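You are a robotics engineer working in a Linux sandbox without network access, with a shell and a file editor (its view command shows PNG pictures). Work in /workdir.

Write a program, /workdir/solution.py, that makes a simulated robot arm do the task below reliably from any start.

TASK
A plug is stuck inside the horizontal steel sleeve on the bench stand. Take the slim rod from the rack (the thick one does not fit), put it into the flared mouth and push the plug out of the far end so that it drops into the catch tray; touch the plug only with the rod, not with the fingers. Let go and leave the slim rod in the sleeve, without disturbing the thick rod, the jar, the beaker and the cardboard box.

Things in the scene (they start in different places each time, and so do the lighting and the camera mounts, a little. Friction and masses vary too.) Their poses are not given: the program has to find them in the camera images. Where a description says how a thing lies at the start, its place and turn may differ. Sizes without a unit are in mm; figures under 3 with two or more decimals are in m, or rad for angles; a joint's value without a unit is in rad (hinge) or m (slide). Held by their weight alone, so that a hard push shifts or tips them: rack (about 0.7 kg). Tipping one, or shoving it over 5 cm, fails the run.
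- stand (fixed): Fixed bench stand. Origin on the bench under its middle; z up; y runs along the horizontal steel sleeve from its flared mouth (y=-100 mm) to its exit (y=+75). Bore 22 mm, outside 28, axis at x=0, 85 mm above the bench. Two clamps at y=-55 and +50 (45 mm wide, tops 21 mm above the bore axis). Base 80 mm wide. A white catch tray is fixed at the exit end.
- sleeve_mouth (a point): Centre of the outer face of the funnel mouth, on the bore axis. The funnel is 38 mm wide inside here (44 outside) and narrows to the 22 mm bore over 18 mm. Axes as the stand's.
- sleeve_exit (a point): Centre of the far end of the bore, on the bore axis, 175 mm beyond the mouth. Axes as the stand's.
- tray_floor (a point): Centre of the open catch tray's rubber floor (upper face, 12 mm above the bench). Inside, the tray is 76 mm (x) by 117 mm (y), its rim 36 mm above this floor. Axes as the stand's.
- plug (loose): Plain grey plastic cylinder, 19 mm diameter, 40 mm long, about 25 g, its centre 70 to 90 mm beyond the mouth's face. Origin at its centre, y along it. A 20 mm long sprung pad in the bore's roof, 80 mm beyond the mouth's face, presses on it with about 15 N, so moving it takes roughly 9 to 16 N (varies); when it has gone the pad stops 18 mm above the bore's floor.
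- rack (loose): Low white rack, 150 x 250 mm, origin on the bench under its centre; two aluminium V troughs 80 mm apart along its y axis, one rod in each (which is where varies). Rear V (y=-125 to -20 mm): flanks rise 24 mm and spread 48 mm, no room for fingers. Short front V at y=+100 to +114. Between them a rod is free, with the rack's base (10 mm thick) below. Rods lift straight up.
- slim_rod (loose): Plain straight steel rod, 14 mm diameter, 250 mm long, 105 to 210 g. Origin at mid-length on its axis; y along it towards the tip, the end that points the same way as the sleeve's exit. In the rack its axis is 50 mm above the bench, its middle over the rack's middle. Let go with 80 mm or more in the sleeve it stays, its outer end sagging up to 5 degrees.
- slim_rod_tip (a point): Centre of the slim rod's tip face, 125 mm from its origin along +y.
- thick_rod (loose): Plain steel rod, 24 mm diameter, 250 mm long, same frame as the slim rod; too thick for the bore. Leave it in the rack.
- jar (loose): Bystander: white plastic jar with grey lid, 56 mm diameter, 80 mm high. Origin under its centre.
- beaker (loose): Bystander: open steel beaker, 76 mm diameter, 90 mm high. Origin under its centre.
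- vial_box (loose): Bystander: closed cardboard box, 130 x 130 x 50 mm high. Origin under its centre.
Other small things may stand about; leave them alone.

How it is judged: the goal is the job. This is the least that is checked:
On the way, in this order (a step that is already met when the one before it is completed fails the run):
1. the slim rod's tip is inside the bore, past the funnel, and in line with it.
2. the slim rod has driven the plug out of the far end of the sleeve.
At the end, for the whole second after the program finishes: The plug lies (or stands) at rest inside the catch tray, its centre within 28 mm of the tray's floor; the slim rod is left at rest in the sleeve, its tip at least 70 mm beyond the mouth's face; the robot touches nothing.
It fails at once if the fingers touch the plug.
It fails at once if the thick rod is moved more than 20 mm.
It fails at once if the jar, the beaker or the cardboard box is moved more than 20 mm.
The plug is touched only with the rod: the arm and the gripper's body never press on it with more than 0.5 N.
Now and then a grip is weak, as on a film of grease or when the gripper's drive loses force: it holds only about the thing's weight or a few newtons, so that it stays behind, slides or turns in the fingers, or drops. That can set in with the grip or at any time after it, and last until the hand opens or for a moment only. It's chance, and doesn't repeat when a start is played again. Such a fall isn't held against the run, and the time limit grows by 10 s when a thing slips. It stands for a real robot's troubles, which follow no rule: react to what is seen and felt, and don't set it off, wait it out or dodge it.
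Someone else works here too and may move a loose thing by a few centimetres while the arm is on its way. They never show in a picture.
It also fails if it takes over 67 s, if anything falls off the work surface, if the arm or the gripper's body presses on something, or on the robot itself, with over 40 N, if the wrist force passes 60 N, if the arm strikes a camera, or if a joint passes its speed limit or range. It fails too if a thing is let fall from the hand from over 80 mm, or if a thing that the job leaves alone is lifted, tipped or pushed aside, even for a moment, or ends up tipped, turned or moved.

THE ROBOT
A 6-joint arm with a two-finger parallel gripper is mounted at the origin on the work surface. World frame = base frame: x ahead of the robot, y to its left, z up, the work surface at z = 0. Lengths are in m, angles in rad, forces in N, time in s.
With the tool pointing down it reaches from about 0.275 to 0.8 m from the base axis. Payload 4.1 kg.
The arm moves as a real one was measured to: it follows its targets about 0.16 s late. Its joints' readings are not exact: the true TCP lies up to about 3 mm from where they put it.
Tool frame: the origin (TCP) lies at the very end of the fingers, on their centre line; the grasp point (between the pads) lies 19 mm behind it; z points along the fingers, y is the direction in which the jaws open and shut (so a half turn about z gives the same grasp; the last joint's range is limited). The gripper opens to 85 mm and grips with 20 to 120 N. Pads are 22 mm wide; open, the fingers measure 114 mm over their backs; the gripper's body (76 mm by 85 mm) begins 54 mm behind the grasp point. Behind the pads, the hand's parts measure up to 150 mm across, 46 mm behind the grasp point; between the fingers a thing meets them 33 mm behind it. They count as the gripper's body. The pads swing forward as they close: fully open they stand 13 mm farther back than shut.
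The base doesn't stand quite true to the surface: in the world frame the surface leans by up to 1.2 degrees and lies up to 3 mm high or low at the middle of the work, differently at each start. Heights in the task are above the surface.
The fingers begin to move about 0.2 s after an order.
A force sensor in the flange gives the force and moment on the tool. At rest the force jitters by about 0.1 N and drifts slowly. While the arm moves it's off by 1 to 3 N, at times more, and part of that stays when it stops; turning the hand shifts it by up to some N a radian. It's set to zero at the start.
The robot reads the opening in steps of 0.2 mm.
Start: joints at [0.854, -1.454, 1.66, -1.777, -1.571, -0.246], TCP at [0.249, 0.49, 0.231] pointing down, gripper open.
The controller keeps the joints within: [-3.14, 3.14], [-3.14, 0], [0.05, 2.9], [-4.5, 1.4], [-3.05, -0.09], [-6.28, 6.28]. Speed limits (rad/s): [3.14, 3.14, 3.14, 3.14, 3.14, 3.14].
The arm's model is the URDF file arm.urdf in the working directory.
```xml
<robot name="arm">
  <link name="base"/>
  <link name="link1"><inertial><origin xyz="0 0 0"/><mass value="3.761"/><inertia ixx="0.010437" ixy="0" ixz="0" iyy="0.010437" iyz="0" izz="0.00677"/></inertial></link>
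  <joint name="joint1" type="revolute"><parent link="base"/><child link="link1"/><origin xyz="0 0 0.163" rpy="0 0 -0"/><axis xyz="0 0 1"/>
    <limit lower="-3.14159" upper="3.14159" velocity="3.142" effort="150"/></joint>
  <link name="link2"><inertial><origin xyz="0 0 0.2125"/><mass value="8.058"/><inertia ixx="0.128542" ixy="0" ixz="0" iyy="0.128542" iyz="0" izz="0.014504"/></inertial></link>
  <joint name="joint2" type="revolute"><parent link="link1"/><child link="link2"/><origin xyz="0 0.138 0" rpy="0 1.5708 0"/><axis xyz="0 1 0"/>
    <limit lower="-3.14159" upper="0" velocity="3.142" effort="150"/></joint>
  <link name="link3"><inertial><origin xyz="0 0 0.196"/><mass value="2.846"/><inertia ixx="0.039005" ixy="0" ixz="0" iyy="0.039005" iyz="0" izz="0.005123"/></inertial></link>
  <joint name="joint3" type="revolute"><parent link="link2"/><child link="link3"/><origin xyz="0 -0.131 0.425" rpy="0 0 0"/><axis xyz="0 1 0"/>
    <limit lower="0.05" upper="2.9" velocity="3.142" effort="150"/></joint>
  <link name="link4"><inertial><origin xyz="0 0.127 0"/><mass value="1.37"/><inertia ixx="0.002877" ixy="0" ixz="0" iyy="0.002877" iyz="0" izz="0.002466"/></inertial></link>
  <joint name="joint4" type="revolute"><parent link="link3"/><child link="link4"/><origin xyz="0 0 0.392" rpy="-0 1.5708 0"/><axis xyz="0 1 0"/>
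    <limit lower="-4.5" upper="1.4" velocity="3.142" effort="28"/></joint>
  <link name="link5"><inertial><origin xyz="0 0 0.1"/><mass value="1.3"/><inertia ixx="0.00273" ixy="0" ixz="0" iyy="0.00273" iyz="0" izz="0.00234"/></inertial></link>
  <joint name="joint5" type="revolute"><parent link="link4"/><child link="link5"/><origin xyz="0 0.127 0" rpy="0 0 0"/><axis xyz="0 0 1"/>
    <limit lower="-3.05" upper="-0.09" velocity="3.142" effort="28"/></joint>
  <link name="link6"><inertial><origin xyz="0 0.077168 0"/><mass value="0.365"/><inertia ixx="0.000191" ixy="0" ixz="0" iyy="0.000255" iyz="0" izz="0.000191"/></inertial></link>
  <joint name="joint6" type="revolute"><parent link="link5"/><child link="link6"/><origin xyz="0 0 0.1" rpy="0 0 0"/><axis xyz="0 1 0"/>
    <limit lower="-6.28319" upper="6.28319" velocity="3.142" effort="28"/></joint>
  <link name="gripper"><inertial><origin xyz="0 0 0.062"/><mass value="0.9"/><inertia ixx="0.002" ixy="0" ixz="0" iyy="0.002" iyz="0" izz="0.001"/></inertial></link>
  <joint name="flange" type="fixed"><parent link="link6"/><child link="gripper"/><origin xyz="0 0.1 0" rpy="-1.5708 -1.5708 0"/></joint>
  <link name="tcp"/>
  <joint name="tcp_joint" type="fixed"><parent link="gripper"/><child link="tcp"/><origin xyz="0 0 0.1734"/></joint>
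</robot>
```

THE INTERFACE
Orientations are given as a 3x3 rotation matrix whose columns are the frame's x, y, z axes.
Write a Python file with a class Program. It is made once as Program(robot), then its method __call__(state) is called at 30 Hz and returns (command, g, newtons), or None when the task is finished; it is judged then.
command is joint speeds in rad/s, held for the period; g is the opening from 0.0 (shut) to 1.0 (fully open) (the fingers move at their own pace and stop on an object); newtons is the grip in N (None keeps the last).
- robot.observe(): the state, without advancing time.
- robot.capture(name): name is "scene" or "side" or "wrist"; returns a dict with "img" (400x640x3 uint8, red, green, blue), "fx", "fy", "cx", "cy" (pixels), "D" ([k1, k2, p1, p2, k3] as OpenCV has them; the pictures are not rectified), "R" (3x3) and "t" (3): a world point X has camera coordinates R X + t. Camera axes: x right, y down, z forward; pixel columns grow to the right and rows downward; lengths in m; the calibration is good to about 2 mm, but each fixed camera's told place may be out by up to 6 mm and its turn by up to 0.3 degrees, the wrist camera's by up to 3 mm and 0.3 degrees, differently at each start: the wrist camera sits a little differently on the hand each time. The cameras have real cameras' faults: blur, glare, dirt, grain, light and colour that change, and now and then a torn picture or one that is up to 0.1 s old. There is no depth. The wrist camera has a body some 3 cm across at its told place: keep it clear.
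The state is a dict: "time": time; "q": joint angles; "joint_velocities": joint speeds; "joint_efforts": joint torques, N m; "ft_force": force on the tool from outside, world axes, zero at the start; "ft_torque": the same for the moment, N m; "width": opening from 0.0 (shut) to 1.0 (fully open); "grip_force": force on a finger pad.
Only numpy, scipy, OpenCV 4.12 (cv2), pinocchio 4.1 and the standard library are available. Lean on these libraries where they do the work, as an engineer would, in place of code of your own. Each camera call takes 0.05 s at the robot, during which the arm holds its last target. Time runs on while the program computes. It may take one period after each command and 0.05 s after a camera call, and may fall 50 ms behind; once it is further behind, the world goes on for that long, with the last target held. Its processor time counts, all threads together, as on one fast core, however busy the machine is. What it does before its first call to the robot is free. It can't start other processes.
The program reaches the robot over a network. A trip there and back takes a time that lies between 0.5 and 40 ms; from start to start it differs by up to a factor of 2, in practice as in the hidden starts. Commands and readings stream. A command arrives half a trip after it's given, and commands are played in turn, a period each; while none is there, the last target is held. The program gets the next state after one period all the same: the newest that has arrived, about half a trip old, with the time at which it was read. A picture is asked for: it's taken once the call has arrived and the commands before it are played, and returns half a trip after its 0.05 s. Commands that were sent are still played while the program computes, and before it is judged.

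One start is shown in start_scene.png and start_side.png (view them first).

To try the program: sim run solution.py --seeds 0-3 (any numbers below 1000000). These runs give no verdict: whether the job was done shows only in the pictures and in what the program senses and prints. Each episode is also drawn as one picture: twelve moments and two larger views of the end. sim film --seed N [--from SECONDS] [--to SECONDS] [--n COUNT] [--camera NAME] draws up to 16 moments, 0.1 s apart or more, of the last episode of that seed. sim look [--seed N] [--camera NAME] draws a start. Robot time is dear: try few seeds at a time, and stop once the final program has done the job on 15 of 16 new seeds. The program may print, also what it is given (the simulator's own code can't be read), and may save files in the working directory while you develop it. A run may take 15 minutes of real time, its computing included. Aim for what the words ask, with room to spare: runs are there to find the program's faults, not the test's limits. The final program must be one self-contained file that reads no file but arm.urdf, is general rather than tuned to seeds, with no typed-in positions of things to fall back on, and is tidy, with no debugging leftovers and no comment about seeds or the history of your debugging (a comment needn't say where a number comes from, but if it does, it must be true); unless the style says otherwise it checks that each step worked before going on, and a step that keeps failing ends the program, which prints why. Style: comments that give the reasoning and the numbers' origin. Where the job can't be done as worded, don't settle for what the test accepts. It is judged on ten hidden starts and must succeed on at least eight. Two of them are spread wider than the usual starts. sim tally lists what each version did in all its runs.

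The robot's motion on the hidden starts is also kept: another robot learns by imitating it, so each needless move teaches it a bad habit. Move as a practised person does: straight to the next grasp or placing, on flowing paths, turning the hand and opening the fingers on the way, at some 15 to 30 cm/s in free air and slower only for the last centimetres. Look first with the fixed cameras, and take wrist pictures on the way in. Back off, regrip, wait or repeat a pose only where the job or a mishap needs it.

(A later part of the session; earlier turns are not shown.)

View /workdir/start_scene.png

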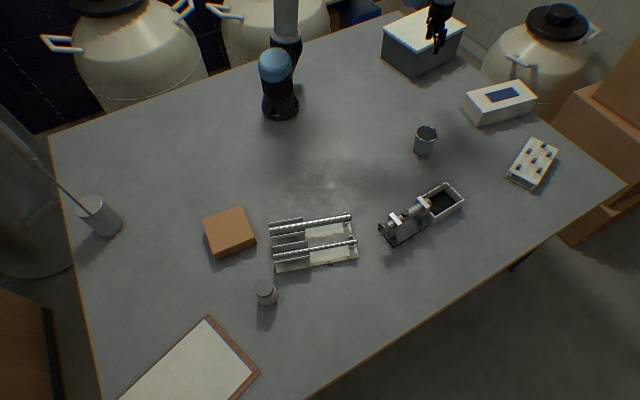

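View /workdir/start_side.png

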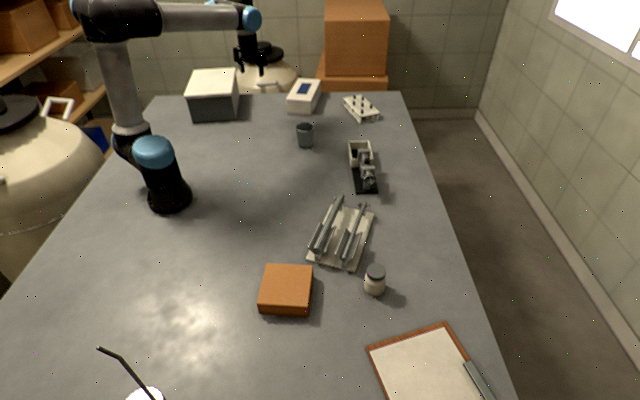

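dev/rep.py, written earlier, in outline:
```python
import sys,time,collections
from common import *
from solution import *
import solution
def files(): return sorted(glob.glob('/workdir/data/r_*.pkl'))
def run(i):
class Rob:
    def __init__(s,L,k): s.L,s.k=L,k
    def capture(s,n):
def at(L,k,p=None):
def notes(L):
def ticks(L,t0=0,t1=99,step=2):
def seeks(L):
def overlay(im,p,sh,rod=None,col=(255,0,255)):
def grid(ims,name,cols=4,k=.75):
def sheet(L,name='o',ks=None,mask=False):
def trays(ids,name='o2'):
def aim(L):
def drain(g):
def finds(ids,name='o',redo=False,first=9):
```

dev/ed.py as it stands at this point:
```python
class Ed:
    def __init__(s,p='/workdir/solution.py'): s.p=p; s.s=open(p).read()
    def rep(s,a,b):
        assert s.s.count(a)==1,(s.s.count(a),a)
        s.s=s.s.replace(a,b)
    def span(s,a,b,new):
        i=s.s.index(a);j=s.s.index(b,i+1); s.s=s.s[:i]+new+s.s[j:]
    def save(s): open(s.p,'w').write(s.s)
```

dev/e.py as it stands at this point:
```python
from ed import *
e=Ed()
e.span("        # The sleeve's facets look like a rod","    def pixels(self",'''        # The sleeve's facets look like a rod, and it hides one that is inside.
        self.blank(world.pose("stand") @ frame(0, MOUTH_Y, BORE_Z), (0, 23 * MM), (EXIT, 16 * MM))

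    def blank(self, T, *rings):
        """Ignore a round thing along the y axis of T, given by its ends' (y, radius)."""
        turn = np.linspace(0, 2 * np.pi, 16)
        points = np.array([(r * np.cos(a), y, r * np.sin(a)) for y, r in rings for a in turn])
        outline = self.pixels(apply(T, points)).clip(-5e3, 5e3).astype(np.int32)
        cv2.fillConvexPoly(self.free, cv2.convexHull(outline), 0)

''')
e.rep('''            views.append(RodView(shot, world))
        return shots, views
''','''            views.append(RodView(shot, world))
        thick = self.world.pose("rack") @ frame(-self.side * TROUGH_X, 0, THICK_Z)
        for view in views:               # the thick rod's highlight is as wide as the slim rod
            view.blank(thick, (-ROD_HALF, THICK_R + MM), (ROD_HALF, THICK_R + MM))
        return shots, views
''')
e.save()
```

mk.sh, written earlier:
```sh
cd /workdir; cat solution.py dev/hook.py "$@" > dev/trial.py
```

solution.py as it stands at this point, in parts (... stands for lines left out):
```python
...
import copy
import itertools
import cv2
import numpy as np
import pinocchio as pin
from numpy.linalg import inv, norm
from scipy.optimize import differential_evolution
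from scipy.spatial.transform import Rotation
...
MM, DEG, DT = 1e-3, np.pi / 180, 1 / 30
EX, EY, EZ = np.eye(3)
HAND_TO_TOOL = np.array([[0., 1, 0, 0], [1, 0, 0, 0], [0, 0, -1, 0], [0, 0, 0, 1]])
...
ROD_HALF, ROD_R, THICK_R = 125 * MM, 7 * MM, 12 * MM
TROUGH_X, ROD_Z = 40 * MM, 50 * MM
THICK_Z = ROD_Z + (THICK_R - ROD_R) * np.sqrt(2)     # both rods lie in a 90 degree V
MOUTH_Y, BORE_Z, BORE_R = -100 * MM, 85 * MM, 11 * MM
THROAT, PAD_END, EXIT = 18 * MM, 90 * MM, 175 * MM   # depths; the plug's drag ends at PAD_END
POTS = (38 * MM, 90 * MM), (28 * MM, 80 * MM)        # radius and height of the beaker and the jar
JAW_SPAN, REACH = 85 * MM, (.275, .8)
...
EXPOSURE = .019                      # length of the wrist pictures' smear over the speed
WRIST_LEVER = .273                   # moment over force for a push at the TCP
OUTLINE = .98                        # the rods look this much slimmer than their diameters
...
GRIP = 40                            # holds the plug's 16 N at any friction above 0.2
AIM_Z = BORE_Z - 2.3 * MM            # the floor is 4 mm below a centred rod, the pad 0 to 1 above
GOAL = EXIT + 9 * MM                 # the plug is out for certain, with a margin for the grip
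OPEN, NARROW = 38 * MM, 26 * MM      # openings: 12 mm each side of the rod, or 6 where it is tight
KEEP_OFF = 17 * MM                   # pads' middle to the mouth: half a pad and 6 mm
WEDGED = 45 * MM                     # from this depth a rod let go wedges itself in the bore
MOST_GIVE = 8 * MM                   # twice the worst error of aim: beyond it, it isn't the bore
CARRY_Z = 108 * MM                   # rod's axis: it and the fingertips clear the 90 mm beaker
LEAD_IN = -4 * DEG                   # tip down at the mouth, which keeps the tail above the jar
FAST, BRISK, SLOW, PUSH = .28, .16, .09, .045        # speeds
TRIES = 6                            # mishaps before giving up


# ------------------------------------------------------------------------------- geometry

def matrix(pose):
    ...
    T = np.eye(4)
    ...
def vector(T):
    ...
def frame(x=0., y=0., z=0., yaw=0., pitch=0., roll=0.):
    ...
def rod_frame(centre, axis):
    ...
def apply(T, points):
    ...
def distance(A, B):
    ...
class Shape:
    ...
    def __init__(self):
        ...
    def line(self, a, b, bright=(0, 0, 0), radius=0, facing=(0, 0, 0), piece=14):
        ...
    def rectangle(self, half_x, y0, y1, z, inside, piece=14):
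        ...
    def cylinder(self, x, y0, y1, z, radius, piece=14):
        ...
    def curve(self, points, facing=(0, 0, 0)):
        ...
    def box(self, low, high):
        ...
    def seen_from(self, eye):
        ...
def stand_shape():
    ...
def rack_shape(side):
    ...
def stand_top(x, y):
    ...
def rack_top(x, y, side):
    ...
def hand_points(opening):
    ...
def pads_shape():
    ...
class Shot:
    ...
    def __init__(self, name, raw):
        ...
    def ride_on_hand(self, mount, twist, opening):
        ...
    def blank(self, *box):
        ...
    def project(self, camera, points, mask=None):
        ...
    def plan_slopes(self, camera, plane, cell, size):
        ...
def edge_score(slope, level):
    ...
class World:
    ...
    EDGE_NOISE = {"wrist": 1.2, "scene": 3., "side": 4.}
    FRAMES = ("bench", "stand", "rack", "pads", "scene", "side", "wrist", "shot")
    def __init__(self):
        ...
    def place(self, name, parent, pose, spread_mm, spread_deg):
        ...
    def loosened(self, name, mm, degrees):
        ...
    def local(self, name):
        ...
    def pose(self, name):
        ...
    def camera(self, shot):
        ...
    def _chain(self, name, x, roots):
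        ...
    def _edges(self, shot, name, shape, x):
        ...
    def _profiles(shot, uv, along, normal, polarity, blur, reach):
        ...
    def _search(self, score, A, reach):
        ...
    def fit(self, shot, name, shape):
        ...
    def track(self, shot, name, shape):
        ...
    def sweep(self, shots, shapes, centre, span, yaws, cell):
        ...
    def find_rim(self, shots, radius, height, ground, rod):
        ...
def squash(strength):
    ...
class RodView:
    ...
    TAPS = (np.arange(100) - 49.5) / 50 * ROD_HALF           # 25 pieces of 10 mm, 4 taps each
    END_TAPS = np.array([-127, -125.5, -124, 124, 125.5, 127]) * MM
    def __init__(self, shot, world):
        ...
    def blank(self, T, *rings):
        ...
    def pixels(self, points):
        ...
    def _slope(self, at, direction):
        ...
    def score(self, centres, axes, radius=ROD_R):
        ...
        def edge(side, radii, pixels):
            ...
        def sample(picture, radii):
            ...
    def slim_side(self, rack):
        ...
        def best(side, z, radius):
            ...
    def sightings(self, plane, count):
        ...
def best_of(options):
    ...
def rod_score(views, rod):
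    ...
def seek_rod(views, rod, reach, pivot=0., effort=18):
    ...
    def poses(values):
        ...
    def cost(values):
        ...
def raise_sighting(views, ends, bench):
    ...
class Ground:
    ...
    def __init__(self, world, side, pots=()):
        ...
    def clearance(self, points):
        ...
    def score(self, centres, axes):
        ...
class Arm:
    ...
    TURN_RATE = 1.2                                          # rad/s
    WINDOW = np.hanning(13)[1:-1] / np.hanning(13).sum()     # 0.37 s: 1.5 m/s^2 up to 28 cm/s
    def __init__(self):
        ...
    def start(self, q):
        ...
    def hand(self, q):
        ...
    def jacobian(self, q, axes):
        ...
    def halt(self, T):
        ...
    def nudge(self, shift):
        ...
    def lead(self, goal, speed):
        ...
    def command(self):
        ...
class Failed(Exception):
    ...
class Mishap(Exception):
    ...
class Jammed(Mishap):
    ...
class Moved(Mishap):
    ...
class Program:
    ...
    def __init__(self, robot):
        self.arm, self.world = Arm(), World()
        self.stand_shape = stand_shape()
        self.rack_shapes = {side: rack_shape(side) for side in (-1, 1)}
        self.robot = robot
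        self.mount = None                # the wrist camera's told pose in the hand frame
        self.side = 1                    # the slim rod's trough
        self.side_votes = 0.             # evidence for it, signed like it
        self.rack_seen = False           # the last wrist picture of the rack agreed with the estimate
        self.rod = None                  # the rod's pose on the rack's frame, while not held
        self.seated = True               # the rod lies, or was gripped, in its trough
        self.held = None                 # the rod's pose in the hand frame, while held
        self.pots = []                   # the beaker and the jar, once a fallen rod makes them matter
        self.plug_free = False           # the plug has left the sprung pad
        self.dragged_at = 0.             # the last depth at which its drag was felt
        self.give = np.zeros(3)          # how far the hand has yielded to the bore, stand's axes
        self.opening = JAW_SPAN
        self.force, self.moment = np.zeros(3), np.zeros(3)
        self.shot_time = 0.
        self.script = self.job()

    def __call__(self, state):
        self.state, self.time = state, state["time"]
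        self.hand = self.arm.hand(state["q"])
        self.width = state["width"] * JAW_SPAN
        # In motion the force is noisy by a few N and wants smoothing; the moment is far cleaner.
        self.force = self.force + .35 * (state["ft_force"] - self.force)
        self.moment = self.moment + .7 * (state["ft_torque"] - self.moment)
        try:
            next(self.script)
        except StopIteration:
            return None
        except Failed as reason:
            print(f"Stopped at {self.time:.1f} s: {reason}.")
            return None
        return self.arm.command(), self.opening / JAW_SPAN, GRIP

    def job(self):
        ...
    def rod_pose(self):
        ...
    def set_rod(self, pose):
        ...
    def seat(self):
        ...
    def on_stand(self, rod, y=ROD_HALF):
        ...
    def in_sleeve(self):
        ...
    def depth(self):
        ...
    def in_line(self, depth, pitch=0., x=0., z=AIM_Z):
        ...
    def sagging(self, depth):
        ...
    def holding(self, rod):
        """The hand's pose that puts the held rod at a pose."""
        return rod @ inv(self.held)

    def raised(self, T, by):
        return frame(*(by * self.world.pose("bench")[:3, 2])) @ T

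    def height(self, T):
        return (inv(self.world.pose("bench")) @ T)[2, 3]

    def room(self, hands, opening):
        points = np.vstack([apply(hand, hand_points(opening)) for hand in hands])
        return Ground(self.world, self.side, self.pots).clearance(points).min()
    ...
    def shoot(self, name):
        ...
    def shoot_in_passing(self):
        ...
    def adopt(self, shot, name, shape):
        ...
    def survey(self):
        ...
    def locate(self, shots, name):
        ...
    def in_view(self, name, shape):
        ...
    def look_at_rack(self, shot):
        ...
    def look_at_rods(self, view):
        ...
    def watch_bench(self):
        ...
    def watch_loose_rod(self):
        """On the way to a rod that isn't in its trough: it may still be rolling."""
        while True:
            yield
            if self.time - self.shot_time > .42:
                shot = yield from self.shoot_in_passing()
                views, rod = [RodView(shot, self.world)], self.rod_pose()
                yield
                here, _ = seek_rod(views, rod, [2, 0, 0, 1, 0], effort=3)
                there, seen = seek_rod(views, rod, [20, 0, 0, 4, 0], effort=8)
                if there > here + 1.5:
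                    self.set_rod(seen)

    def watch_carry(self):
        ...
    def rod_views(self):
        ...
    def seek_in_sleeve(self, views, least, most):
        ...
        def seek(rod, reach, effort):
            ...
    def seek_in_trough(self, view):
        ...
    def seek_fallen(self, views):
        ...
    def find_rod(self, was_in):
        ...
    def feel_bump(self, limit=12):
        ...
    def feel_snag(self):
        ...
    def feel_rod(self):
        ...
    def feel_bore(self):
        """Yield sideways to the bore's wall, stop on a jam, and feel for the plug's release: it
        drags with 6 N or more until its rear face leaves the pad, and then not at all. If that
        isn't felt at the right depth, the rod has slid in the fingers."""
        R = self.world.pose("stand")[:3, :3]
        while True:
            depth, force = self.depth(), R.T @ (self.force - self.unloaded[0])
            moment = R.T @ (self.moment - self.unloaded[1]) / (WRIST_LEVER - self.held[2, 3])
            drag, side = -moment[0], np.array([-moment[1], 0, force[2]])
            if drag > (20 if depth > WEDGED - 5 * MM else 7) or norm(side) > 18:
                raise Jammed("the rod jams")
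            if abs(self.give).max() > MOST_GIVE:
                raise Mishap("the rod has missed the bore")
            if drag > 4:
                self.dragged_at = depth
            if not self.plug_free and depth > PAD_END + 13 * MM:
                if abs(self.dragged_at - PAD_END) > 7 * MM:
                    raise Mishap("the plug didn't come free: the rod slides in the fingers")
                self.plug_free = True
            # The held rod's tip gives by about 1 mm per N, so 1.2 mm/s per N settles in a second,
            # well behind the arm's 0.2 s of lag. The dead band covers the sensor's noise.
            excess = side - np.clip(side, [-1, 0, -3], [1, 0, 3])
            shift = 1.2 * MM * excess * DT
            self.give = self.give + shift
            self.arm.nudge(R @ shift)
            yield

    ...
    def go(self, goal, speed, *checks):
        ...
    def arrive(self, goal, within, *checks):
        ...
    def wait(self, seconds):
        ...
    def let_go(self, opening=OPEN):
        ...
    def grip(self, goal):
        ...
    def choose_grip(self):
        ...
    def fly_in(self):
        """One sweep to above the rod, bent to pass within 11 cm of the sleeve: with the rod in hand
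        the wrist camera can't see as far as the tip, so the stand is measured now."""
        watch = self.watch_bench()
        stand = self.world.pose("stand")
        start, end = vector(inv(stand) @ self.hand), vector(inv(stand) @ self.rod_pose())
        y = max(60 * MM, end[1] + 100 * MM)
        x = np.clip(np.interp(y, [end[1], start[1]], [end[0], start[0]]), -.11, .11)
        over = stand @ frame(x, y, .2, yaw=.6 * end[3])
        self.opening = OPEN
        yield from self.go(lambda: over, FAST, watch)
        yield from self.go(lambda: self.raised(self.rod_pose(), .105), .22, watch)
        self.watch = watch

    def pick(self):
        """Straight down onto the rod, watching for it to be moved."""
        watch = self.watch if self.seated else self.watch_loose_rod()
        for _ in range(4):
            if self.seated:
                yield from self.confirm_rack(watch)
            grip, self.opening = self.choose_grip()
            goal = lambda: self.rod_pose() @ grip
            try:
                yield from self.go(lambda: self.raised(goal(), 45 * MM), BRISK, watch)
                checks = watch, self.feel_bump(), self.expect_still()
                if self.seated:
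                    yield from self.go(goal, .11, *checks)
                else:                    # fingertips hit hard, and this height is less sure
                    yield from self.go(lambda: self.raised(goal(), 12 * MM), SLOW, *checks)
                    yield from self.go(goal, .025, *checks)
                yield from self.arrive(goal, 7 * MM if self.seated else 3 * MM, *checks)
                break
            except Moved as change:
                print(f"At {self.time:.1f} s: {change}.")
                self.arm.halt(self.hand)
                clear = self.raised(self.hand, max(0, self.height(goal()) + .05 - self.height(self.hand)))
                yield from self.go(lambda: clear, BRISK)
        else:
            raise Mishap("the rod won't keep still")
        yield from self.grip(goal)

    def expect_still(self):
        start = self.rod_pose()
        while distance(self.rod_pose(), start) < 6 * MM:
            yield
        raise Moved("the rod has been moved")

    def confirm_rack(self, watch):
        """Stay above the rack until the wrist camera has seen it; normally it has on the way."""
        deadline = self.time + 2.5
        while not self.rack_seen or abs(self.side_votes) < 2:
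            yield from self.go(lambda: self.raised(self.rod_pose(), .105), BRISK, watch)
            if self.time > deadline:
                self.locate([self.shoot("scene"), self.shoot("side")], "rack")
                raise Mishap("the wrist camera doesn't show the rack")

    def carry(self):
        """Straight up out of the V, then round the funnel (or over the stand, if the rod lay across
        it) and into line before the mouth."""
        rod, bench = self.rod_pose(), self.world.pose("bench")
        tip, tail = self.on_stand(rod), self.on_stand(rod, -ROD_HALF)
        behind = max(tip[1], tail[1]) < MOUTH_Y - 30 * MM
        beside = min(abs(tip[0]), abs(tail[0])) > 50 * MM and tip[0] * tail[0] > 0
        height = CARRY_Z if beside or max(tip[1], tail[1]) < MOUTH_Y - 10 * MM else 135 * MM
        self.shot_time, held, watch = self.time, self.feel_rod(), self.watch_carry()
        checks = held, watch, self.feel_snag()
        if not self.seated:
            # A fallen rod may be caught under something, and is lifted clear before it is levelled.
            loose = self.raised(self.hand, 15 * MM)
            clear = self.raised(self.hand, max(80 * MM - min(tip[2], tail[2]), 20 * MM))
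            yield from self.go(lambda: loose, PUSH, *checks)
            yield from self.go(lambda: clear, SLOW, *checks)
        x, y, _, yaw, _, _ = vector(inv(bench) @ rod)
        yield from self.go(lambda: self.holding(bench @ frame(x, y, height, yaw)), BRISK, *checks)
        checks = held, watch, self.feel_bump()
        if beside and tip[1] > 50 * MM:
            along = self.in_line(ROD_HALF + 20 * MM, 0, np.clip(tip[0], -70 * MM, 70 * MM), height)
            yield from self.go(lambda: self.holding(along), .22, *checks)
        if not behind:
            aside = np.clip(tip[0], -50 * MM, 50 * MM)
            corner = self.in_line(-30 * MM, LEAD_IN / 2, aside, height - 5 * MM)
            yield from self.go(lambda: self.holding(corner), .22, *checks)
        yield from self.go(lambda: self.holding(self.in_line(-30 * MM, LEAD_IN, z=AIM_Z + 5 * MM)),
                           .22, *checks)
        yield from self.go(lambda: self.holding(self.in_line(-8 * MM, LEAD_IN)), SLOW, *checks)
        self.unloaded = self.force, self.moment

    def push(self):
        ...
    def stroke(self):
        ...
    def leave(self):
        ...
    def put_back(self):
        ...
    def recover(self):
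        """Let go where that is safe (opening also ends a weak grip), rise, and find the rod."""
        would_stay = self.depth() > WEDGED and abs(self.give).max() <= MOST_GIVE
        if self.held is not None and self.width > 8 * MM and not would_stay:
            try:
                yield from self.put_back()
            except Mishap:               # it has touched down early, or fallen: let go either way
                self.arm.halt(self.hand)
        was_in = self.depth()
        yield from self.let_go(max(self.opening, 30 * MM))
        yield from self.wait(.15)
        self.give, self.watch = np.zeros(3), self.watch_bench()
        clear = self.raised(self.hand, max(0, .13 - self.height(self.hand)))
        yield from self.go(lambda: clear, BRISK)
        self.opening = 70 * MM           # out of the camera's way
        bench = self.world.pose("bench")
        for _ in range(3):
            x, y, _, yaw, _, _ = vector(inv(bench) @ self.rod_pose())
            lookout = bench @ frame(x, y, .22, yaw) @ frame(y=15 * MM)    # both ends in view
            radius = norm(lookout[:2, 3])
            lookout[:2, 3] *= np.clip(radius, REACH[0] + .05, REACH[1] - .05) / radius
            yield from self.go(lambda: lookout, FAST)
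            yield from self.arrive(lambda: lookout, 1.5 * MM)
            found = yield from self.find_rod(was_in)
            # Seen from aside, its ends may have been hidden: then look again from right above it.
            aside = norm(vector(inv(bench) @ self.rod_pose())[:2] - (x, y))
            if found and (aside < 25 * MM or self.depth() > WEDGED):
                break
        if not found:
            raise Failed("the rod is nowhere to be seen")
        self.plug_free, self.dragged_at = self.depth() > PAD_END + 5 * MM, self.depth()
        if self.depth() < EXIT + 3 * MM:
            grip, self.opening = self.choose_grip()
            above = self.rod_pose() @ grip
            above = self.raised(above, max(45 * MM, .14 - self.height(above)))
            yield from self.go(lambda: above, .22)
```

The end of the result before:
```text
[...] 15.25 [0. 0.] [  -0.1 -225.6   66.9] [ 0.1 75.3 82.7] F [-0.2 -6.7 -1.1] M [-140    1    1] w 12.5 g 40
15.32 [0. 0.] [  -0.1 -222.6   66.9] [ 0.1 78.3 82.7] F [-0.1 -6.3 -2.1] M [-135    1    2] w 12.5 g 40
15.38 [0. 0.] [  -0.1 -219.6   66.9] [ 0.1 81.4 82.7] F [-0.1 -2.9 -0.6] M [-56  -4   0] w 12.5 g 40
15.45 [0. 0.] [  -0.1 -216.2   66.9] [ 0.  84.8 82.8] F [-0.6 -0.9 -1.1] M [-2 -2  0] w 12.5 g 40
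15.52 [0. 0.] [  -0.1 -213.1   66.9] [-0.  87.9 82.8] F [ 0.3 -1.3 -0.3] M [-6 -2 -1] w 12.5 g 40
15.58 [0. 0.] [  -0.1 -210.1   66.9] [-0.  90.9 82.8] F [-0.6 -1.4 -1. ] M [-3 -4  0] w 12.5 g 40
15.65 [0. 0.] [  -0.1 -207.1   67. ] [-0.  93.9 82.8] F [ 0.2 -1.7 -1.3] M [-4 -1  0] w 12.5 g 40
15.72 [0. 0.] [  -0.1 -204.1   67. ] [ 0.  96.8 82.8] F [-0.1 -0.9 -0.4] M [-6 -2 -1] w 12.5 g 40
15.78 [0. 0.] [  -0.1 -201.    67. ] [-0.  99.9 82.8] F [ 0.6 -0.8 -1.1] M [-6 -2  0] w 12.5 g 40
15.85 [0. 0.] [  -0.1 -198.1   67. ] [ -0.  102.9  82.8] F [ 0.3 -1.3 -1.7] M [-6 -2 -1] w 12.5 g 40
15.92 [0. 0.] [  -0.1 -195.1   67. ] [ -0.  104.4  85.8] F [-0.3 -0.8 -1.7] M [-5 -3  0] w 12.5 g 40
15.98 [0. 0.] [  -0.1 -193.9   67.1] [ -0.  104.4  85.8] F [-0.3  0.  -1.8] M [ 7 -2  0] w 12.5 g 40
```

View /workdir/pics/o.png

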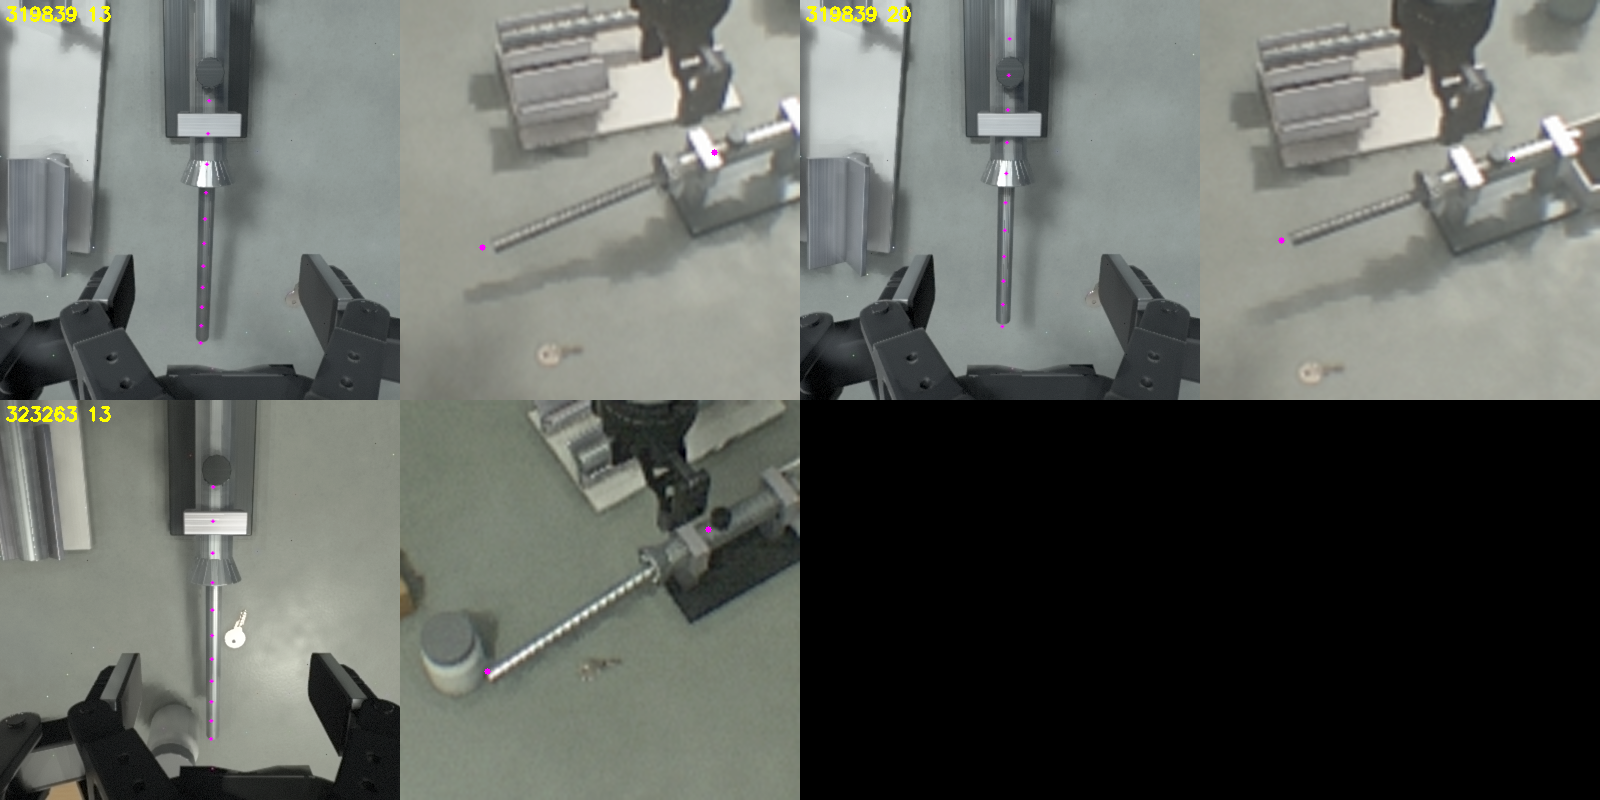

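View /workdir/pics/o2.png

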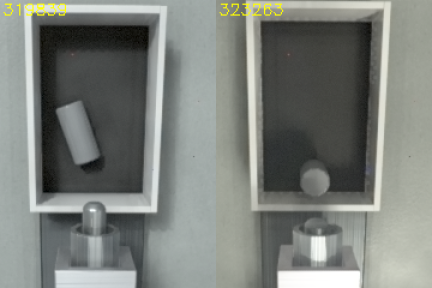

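```bash
cd /workdir/dev; cat > t24.py <<'E'
from rep import *
for i in range(len(files())):
    L=run(i);M_=L['marks']
    for j,(n,s) in enumerate(M_[:-1]):
        if n!='stroke' or not s['plug_free']: continue
        t0=s['time'];t1=M_[j+1][1]['time'];F=M=np.zeros(3);D=[];po=1
        for st,H,C,S,R,o in L['ticks']:
            F=F+.35*(st['ft_force']-F);M=M+.7*(st['ft_torque']-M)
            if o==0 and po>0: F0,M0=F,M
            po=o
            if t0<st['time']<t1 and o==0:
                d=apply(inv(S)@R,ROD_HALF*EY)[1]*1e3+100;mm=S[:3,:3].T@(M-M0)/.26;f=S[:3,:3].T@(F-F0)
                D.append((d,-mm[0],-mm[1],f[2],C[0]*1e3,C[2]*1e3))
        D=np.array(D);print(L['name'],'%.0f-%.0f'%(D[0,0],D[-1,0]),'drag %.1f @%.0f'%(D[:,1].max(),D[D[:,1].argmax(),0]),'side %.1f z %.1f %.1f give'%(abs(D[:,2]).max(),D[:,3].min(),D[:,3].max()),abs(D[:,4:]).max(0))
E
python3 t24.py
```

```text
782423 108-181 drag 0.3 @111 side 0.4 z -2.5 0.9 give [0. 0.]
474853 108-181 drag 0.3 @108 side 0.4 z -2.7 -0.8 give [0. 0.]
312733 108-181 drag 0.2 @108 side 0.1 z -1.4 1.5 give [0. 0.]
856160 108-181 drag 0.4 @108 side 0.2 z -2.2 0.5 give [0. 0.]
098629 108-181 drag 0.2 @110 side 0.4 z -2.8 -1.1 give [0. 0.]
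237144 108-181 drag 0.2 @108 side 0.4 z -1.7 -0.2 give [0. 0.]
981419 108-181 drag 0.3 @108 side 0.5 z -2.5 0.0 give [0. 0.]
949686 108-181 drag 0.3 @108 side 0.2 z -1.8 0.9 give [0. 0.]
645565 108-181 drag 0.2 @109 side 0.7 z -1.5 0.4 give [0. 0.]
670739 108-180 drag 0.2 @108 side 0.3 z -2.0 0.1 give [0. 0.]
279274 108-181 drag 0.3 @108 side 0.3 z -1.4 1.0 give [0. 0.]
622805 108-152 drag 0.2 @109 side 1.3 z -1.7 2.1 give [0. 0.]
622805 152-181 drag 0.2 @153 side 0.1 z -1.4 0.2 give [0. 0.]
184391 108-181 drag 0.2 @108 side 0.3 z -1.5 0.5 give [0. 0.]
603865 108-181 drag 0.1 @110 side 0.4 z -0.9 0.7 give [0. 0.]
286651 108-181 drag 0.1 @109 side 0.1 z -0.4 1.6 give [0. 0.]
656608 108-181 drag 0.0 @108 side 0.1 z -1.0 1.1 give [0. 0.]
673952 108-180 drag 0.4 @108 side 0.2 z -1.8 1.0 give [0. 0.]
978805 108-181 drag 0.1 @108 side 0.2 z -2.0 -0.3 give [0. 0.]
984398 103-181 drag 0.5 @103 side 0.2 z -2.3 0.7 give [0. 0.]
770368 108-181 drag 0.5 @108 side 0.1 z -2.0 0.1 give [0. 0.]
726359 108-181 drag 0.1 @109 side 0.2 z -1.5 0.1 give [0. 0.]
752594 108-181 drag 0.2 @108 side 0.1 z -2.2 -0.5 give [0. 0.]
019088 158-181 drag 0.1 @165 side 0.2 z -1.8 0.5 give [0. 0.]
239957 108-181 drag 0.2 @108 side 0.1 z -1.0 0.8 give [0. 0.]
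836846 108-181 drag 0.2 @108 side 0.2 z -2.4 -0.2 give [0. 0.]
319839 105-181 drag 0.5 @106 side 0.3 z -2.1 0.7 give [0. 0.]
```

```bash
cd /workdir/dev; cat > e.py <<'E'
from ed import *
e=Ed()
e.rep('''            if not self.plug_free and depth > PAD_END + 13 * MM:
''','''            if depth > PAD_END + 13 * MM:
''')
e.rep('''        drags with 6 N or more until its rear face leaves the pad, and then not at all. If that
        isn't felt at the right depth, the rod has slid in the fingers."""''','''        was measured to drag with about 6 N or more until its rear face leaves the pad, and then
        not at all. If the drag ends at another depth, the rod has slid in the fingers."""''')
e.rep('''        self.plug_free, self.dragged_at = self.depth() > PAD_END + 5 * MM, self.depth()
''','''        self.plug_free = self.depth() > PAD_END + 5 * MM
        self.dragged_at = min(self.depth(), PAD_END)
''')
e.rep('''        """On the way to a rod that isn't in its trough: it may still be rolling."""
        while True:
            yield
            if self.time - self.shot_time > .42:''','''        """On the way to a fallen rod: it may still be rolling."""
        while True:
            yield
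            if self.time - self.shot_time > .42 and not self.in_sleeve():''')
e.span('''        self.robot = robot
''','''    def __call__(self, state):''','''        self.robot = robot
        self.state = self.time = self.hand = self.width = None       # the newest readings
        self.force, self.moment = np.zeros(3), np.zeros(3)           # smoothed
        self.unloaded = self.force, self.moment                      # the same, before a contact
        self.opening = JAW_SPAN          # as ordered
        self.mount = None                # the wrist camera's told pose in the hand frame
        self.shot_time = 0.              # of the last picture
        self.side = 1                    # the slim rod's trough
        self.side_votes = 0.             # evidence for it, signed like it
        self.rack_seen = False           # the last wrist picture of the rack matched the estimate
        self.rod = None                  # the rod's pose in the rack's frame, while not held
        self.held = None                 # the rod's pose in the hand frame, while held
        self.seated = True               # the rod lies, or was gripped, in its trough
        self.pots = []                   # the beaker and the jar, if a fallen rod makes them matter
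        self.plug_free = False           # the plug has left the sprung pad
        self.dragged_at = 0.             # the last depth at which its drag was felt
        self.give = np.zeros(3)          # how far the hand has yielded to the bore, stand's axes
        self.watch = self.watch_bench()
        self.script = self.job()

''')
e.rep('''        watch = self.watch_bench()
        stand = self.world.pose("stand")''','''        stand = self.world.pose("stand")''')
e.rep('''        yield from self.go(lambda: over, FAST, watch)
        yield from self.go(lambda: self.raised(self.rod_pose(), .105), .22, watch)
        self.watch = watch
''','''        yield from self.go(lambda: over, FAST, self.watch)
        yield from self.go(self.hover, CRUISE, self.watch)
''')
e.rep("yield from self.go(lambda: self.raised(self.rod_pose(), .105), BRISK, watch)","yield from self.go(self.hover, BRISK, self.watch)")
e.rep("yield from self.confirm_rack(watch)","yield from self.confirm_rack()")
e.rep("def confirm_rack(self, watch):","def confirm_rack(self):")
e.rep('''    def height(self, T):''','''    def hover(self):
        """The hand's pose above the rod from which the wrist camera takes in both troughs."""
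        return self.raised(self.rod_pose(), 105 * MM)

    def height(self, T):''')
e.rep("FAST, BRISK, SLOW, PUSH = .28, .16, .09, .045        # speeds","FAST, CRUISE, BRISK, SLOW, PUSH = .28, .22, .16, .09, .045       # speeds")
import re
e.s=e.s.replace(", .22, ",", CRUISE, ").replace(", .22)",", CRUISE)").replace("   .22, *checks","   CRUISE, *checks").replace("frame(x, y, CRUISE, yaw)","frame(x, y, .22, yaw)").replace("= .28, CRUISE, .16","= .28, .22, .16")
e.save()
E
python3 e.py; cd ..; grep -n "CRUISE\|\.22" solution.py; awk 'length>100{print FILENAME": "FNR": "length}' solution.py
cat > dev/rest.py <<'E'
class Program(Logged):
    def leave(s):
        t0 = s.time
        yield from s.let_go(JAW_SPAN)
        up = s.raised(s.hand, .1); g = s.world.pose('stand') @ frame(0, .075, .19)
        yield from s.go(lambda: up, .45); yield from s.go(lambda: g, .6); yield from s.wait(.45)
        while s.time < t0 + 2.8:
            s.shoot('wrist'); yield from s.wait(.1)
E
sh dev/mk.sh dev/rest.py; sim run dev/trial.py --seeds 41-43
```

```text
55:FAST, CRUISE, BRISK, SLOW, PUSH = .28, .22, .16, .09, .045       # speeds
1302:        yield from self.go(self.hover, CRUISE, self.watch)
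1367:            yield from self.go(lambda: self.holding(along), CRUISE, *checks)
1371:            yield from self.go(lambda: self.holding(corner), CRUISE, *checks)
1373:                           CRUISE, *checks)
1455:        yield from self.go(lambda: self.raised(down, 75 * MM), CRUISE, held, self.feel_bump())
1478:            lookout = bench @ frame(x, y, .22, yaw) @ frame(y=15 * MM)    # both ends in view
1496:            yield from self.go(lambda: above, CRUISE)
solution.py: 210: 101
solution.py: 447: 102
solution.py: 587: 102
solution.py: 604: 104
solution.py: 613: 107
solution.py: 616: 104
solution.py: 1002: 102
solution.py: 1149: 101
solution.py: 1250: 101
solution.py: 1270: 103
solution.py: 1325: 106
solution.py: 1406: 105
solution.py: 1407: 101
solution.py: 1436: 101
seed 41: ran (16.82 s, 0.15 s of it while the program computed)
  peaks (forces smoothed over 0.04 s; joint_speed as a share of its limit): {'wrist_N': 5.97, 'joint_speed': 0.29}
  printed:
    Done at 15.0 s: the rod's tip is past the sleeve's exit.
    407684 pick@2.6 carry@4.3 stroke@6.5 stroke@10.6
seed 42: ran (18.0 s, 0.15 s of it while the program computed)
  peaks (forces smoothed over 0.04 s; joint_speed as a share of its limit): {'wrist_N': 6.51, 'joint_speed': 0.3}
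  printed:
    Done at 16.1 s: the rod's tip is past the sleeve's exit.
    790370 pick@3.1 carry@5.2 stroke@7.7 stroke@11.8
seed 43: ran (17.81 s, 0.14 s of it while the program computed)
  peaks (forces smoothed over 0.04 s; joint_speed as a share of its limit): {'wrist_N': 6.92, 'joint_speed': 0.28}
  printed:
    Done at 16.0 s: the rod's tip is past the sleeve's exit.
    024320 pick@3.1 carry@4.8 stroke@7.4 stroke@11.6
seed 41 drawn, picture: /workdir/pics/film_66_41.png
seed 42 drawn, picture: /workdir/pics/film_66_42.png
seed 43 drawn, picture: /workdir/pics/film_66_43.png
3 run
```

```bash
cd /workdir/dev; cat > t25.py <<'E'
from rep import *
ims=[]
for i in('407684','790370','024320'):
    L=run(i);t0=[t[0]['time'] for t in L['ticks'] if t[5]==0][-1]
    ks=[k for k,(n,c,st) in enumerate(L['caps']) if st['time']>t0][:10]
    for k in ks+[ks[-1]]*(10-len(ks)):
        p=at(L,k);sh=p.shoot('wrist');cam=p.world.camera(sh)
        x,y=np.meshgrid(np.arange(-45,45,.5)*MM,np.arange(205,60,-.5)*MM)
        uv=sh.project(cam,apply(p.world.pose('stand'),np.c_[x.ravel(),y.ravel(),0*x.ravel()+.035]))[0].reshape(*x.shape,2).astype('float32')
        im=(255*(cv2.remap(L['caps'][k][1]['img'],uv,None,cv2.INTER_LINEAR)/255)**.6).astype('uint8');cv2.putText(im,'%.2f'%(p.time-t0),(5,15),0,.5,(255,255,0),1);ims.append(im)
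grid(ims,'o',10,1)
for i in('319839','239957'):
    L=run(i);t0=[t[0]['time'] for t in L['ticks'] if t[5]==0][-1];print([st['time']-t0 for n,c,st in L['caps'][-4:]])
motion(['407684','790370','024320'],'o2')
E
python3 t25.py
```

View /workdir/pics/o.png

View /workdir/pics/o2.png

```text
[1.0667000000000009, 1.0667000000000009, 1.0667000000000009, 2.7166999999999994]
[1.0333000000000006, 1.0333000000000006, 1.0333000000000006, 2.6417]
```

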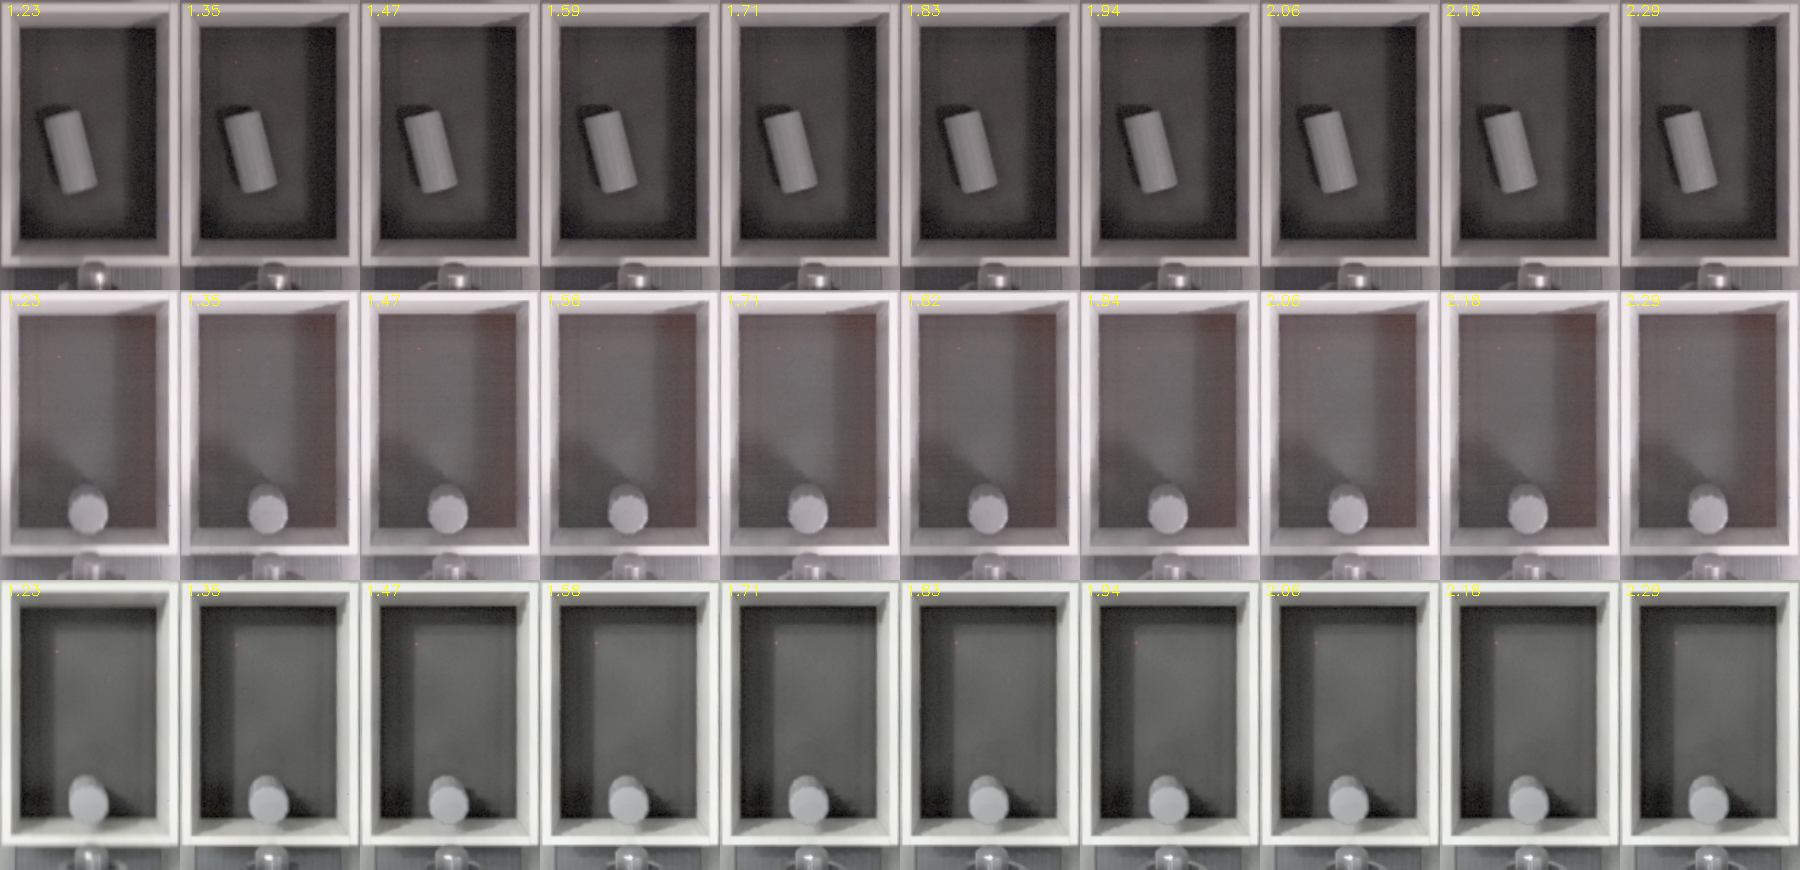

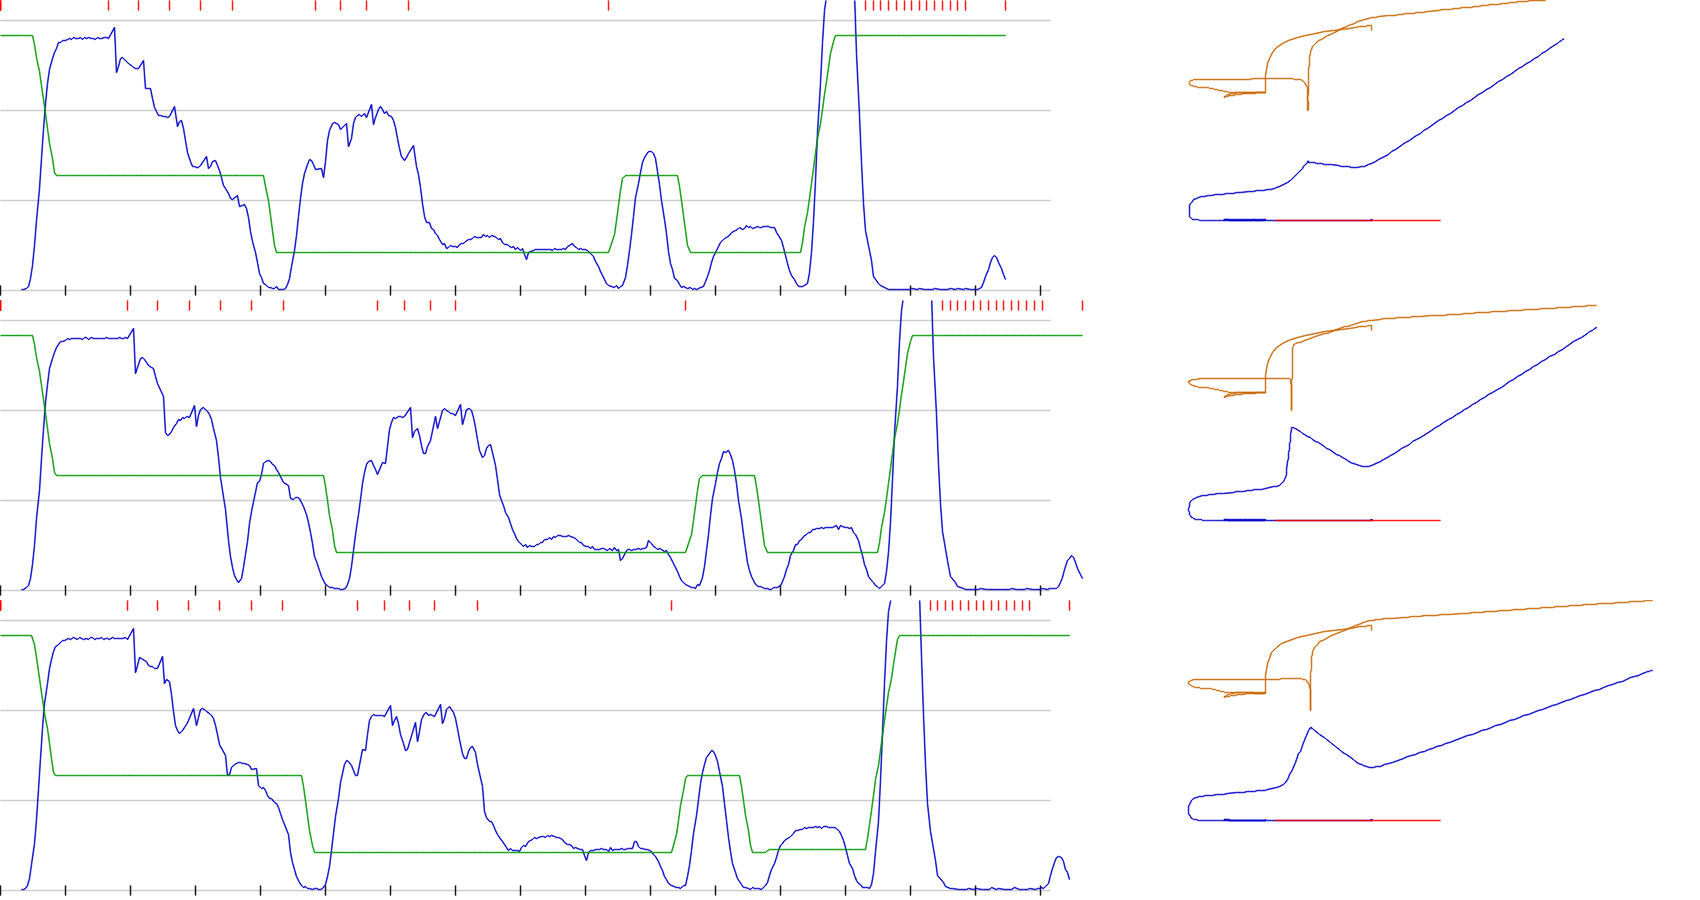

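```bash
cd /workdir/dev; python3 -c "
from rep import *
L=run('790370');sheet(L,ks=range(3,11))
for s in L['snaps'][:11]:print('%.2f'%s['time'],s['rack_seen'],'%.1f'%s['side_votes'])
for k,t,name,g,n,x,dbg in L['notes'][:30]: print(k,'%.2f'%t,name,g,n)"
```

View /workdir/pics/o.png

```text
0.00 False 0.0
0.00 False 0.0
0.00 False 0.0
1.97 False -0.5
2.42 False -0.5
2.91 True -0.7
3.39 True -1.9
3.88 True -10.9
4.36 True -27.0
5.81 True -40.0
6.22 True -40.0
0 0.00 pads 36 36
1 0.00 stand 124 131
2 0.00 stand 116 129
1 0.00 rack 154 161
2 0.00 rack 149 162
3 1.97 stand 67 70
4 2.42 stand 72 91
4 2.42 stand 72 91
4 2.42 rack 75 81
5 2.91 stand 59 73
5 2.91 rack 92 126
5 2.91 rack 95 126
6 3.39 rack 96 124
6 3.39 rack 96 124
7 3.88 rack 116 124
8 4.36 rack 69 75
10 6.22 stand 12 21
10 6.22 stand 18 21
11 6.62 stand 31 50
11 6.62 stand 30 50
12 7.00 stand 14 20
12 7.00 stand 15 20
13 10.55 stand 31 31
```

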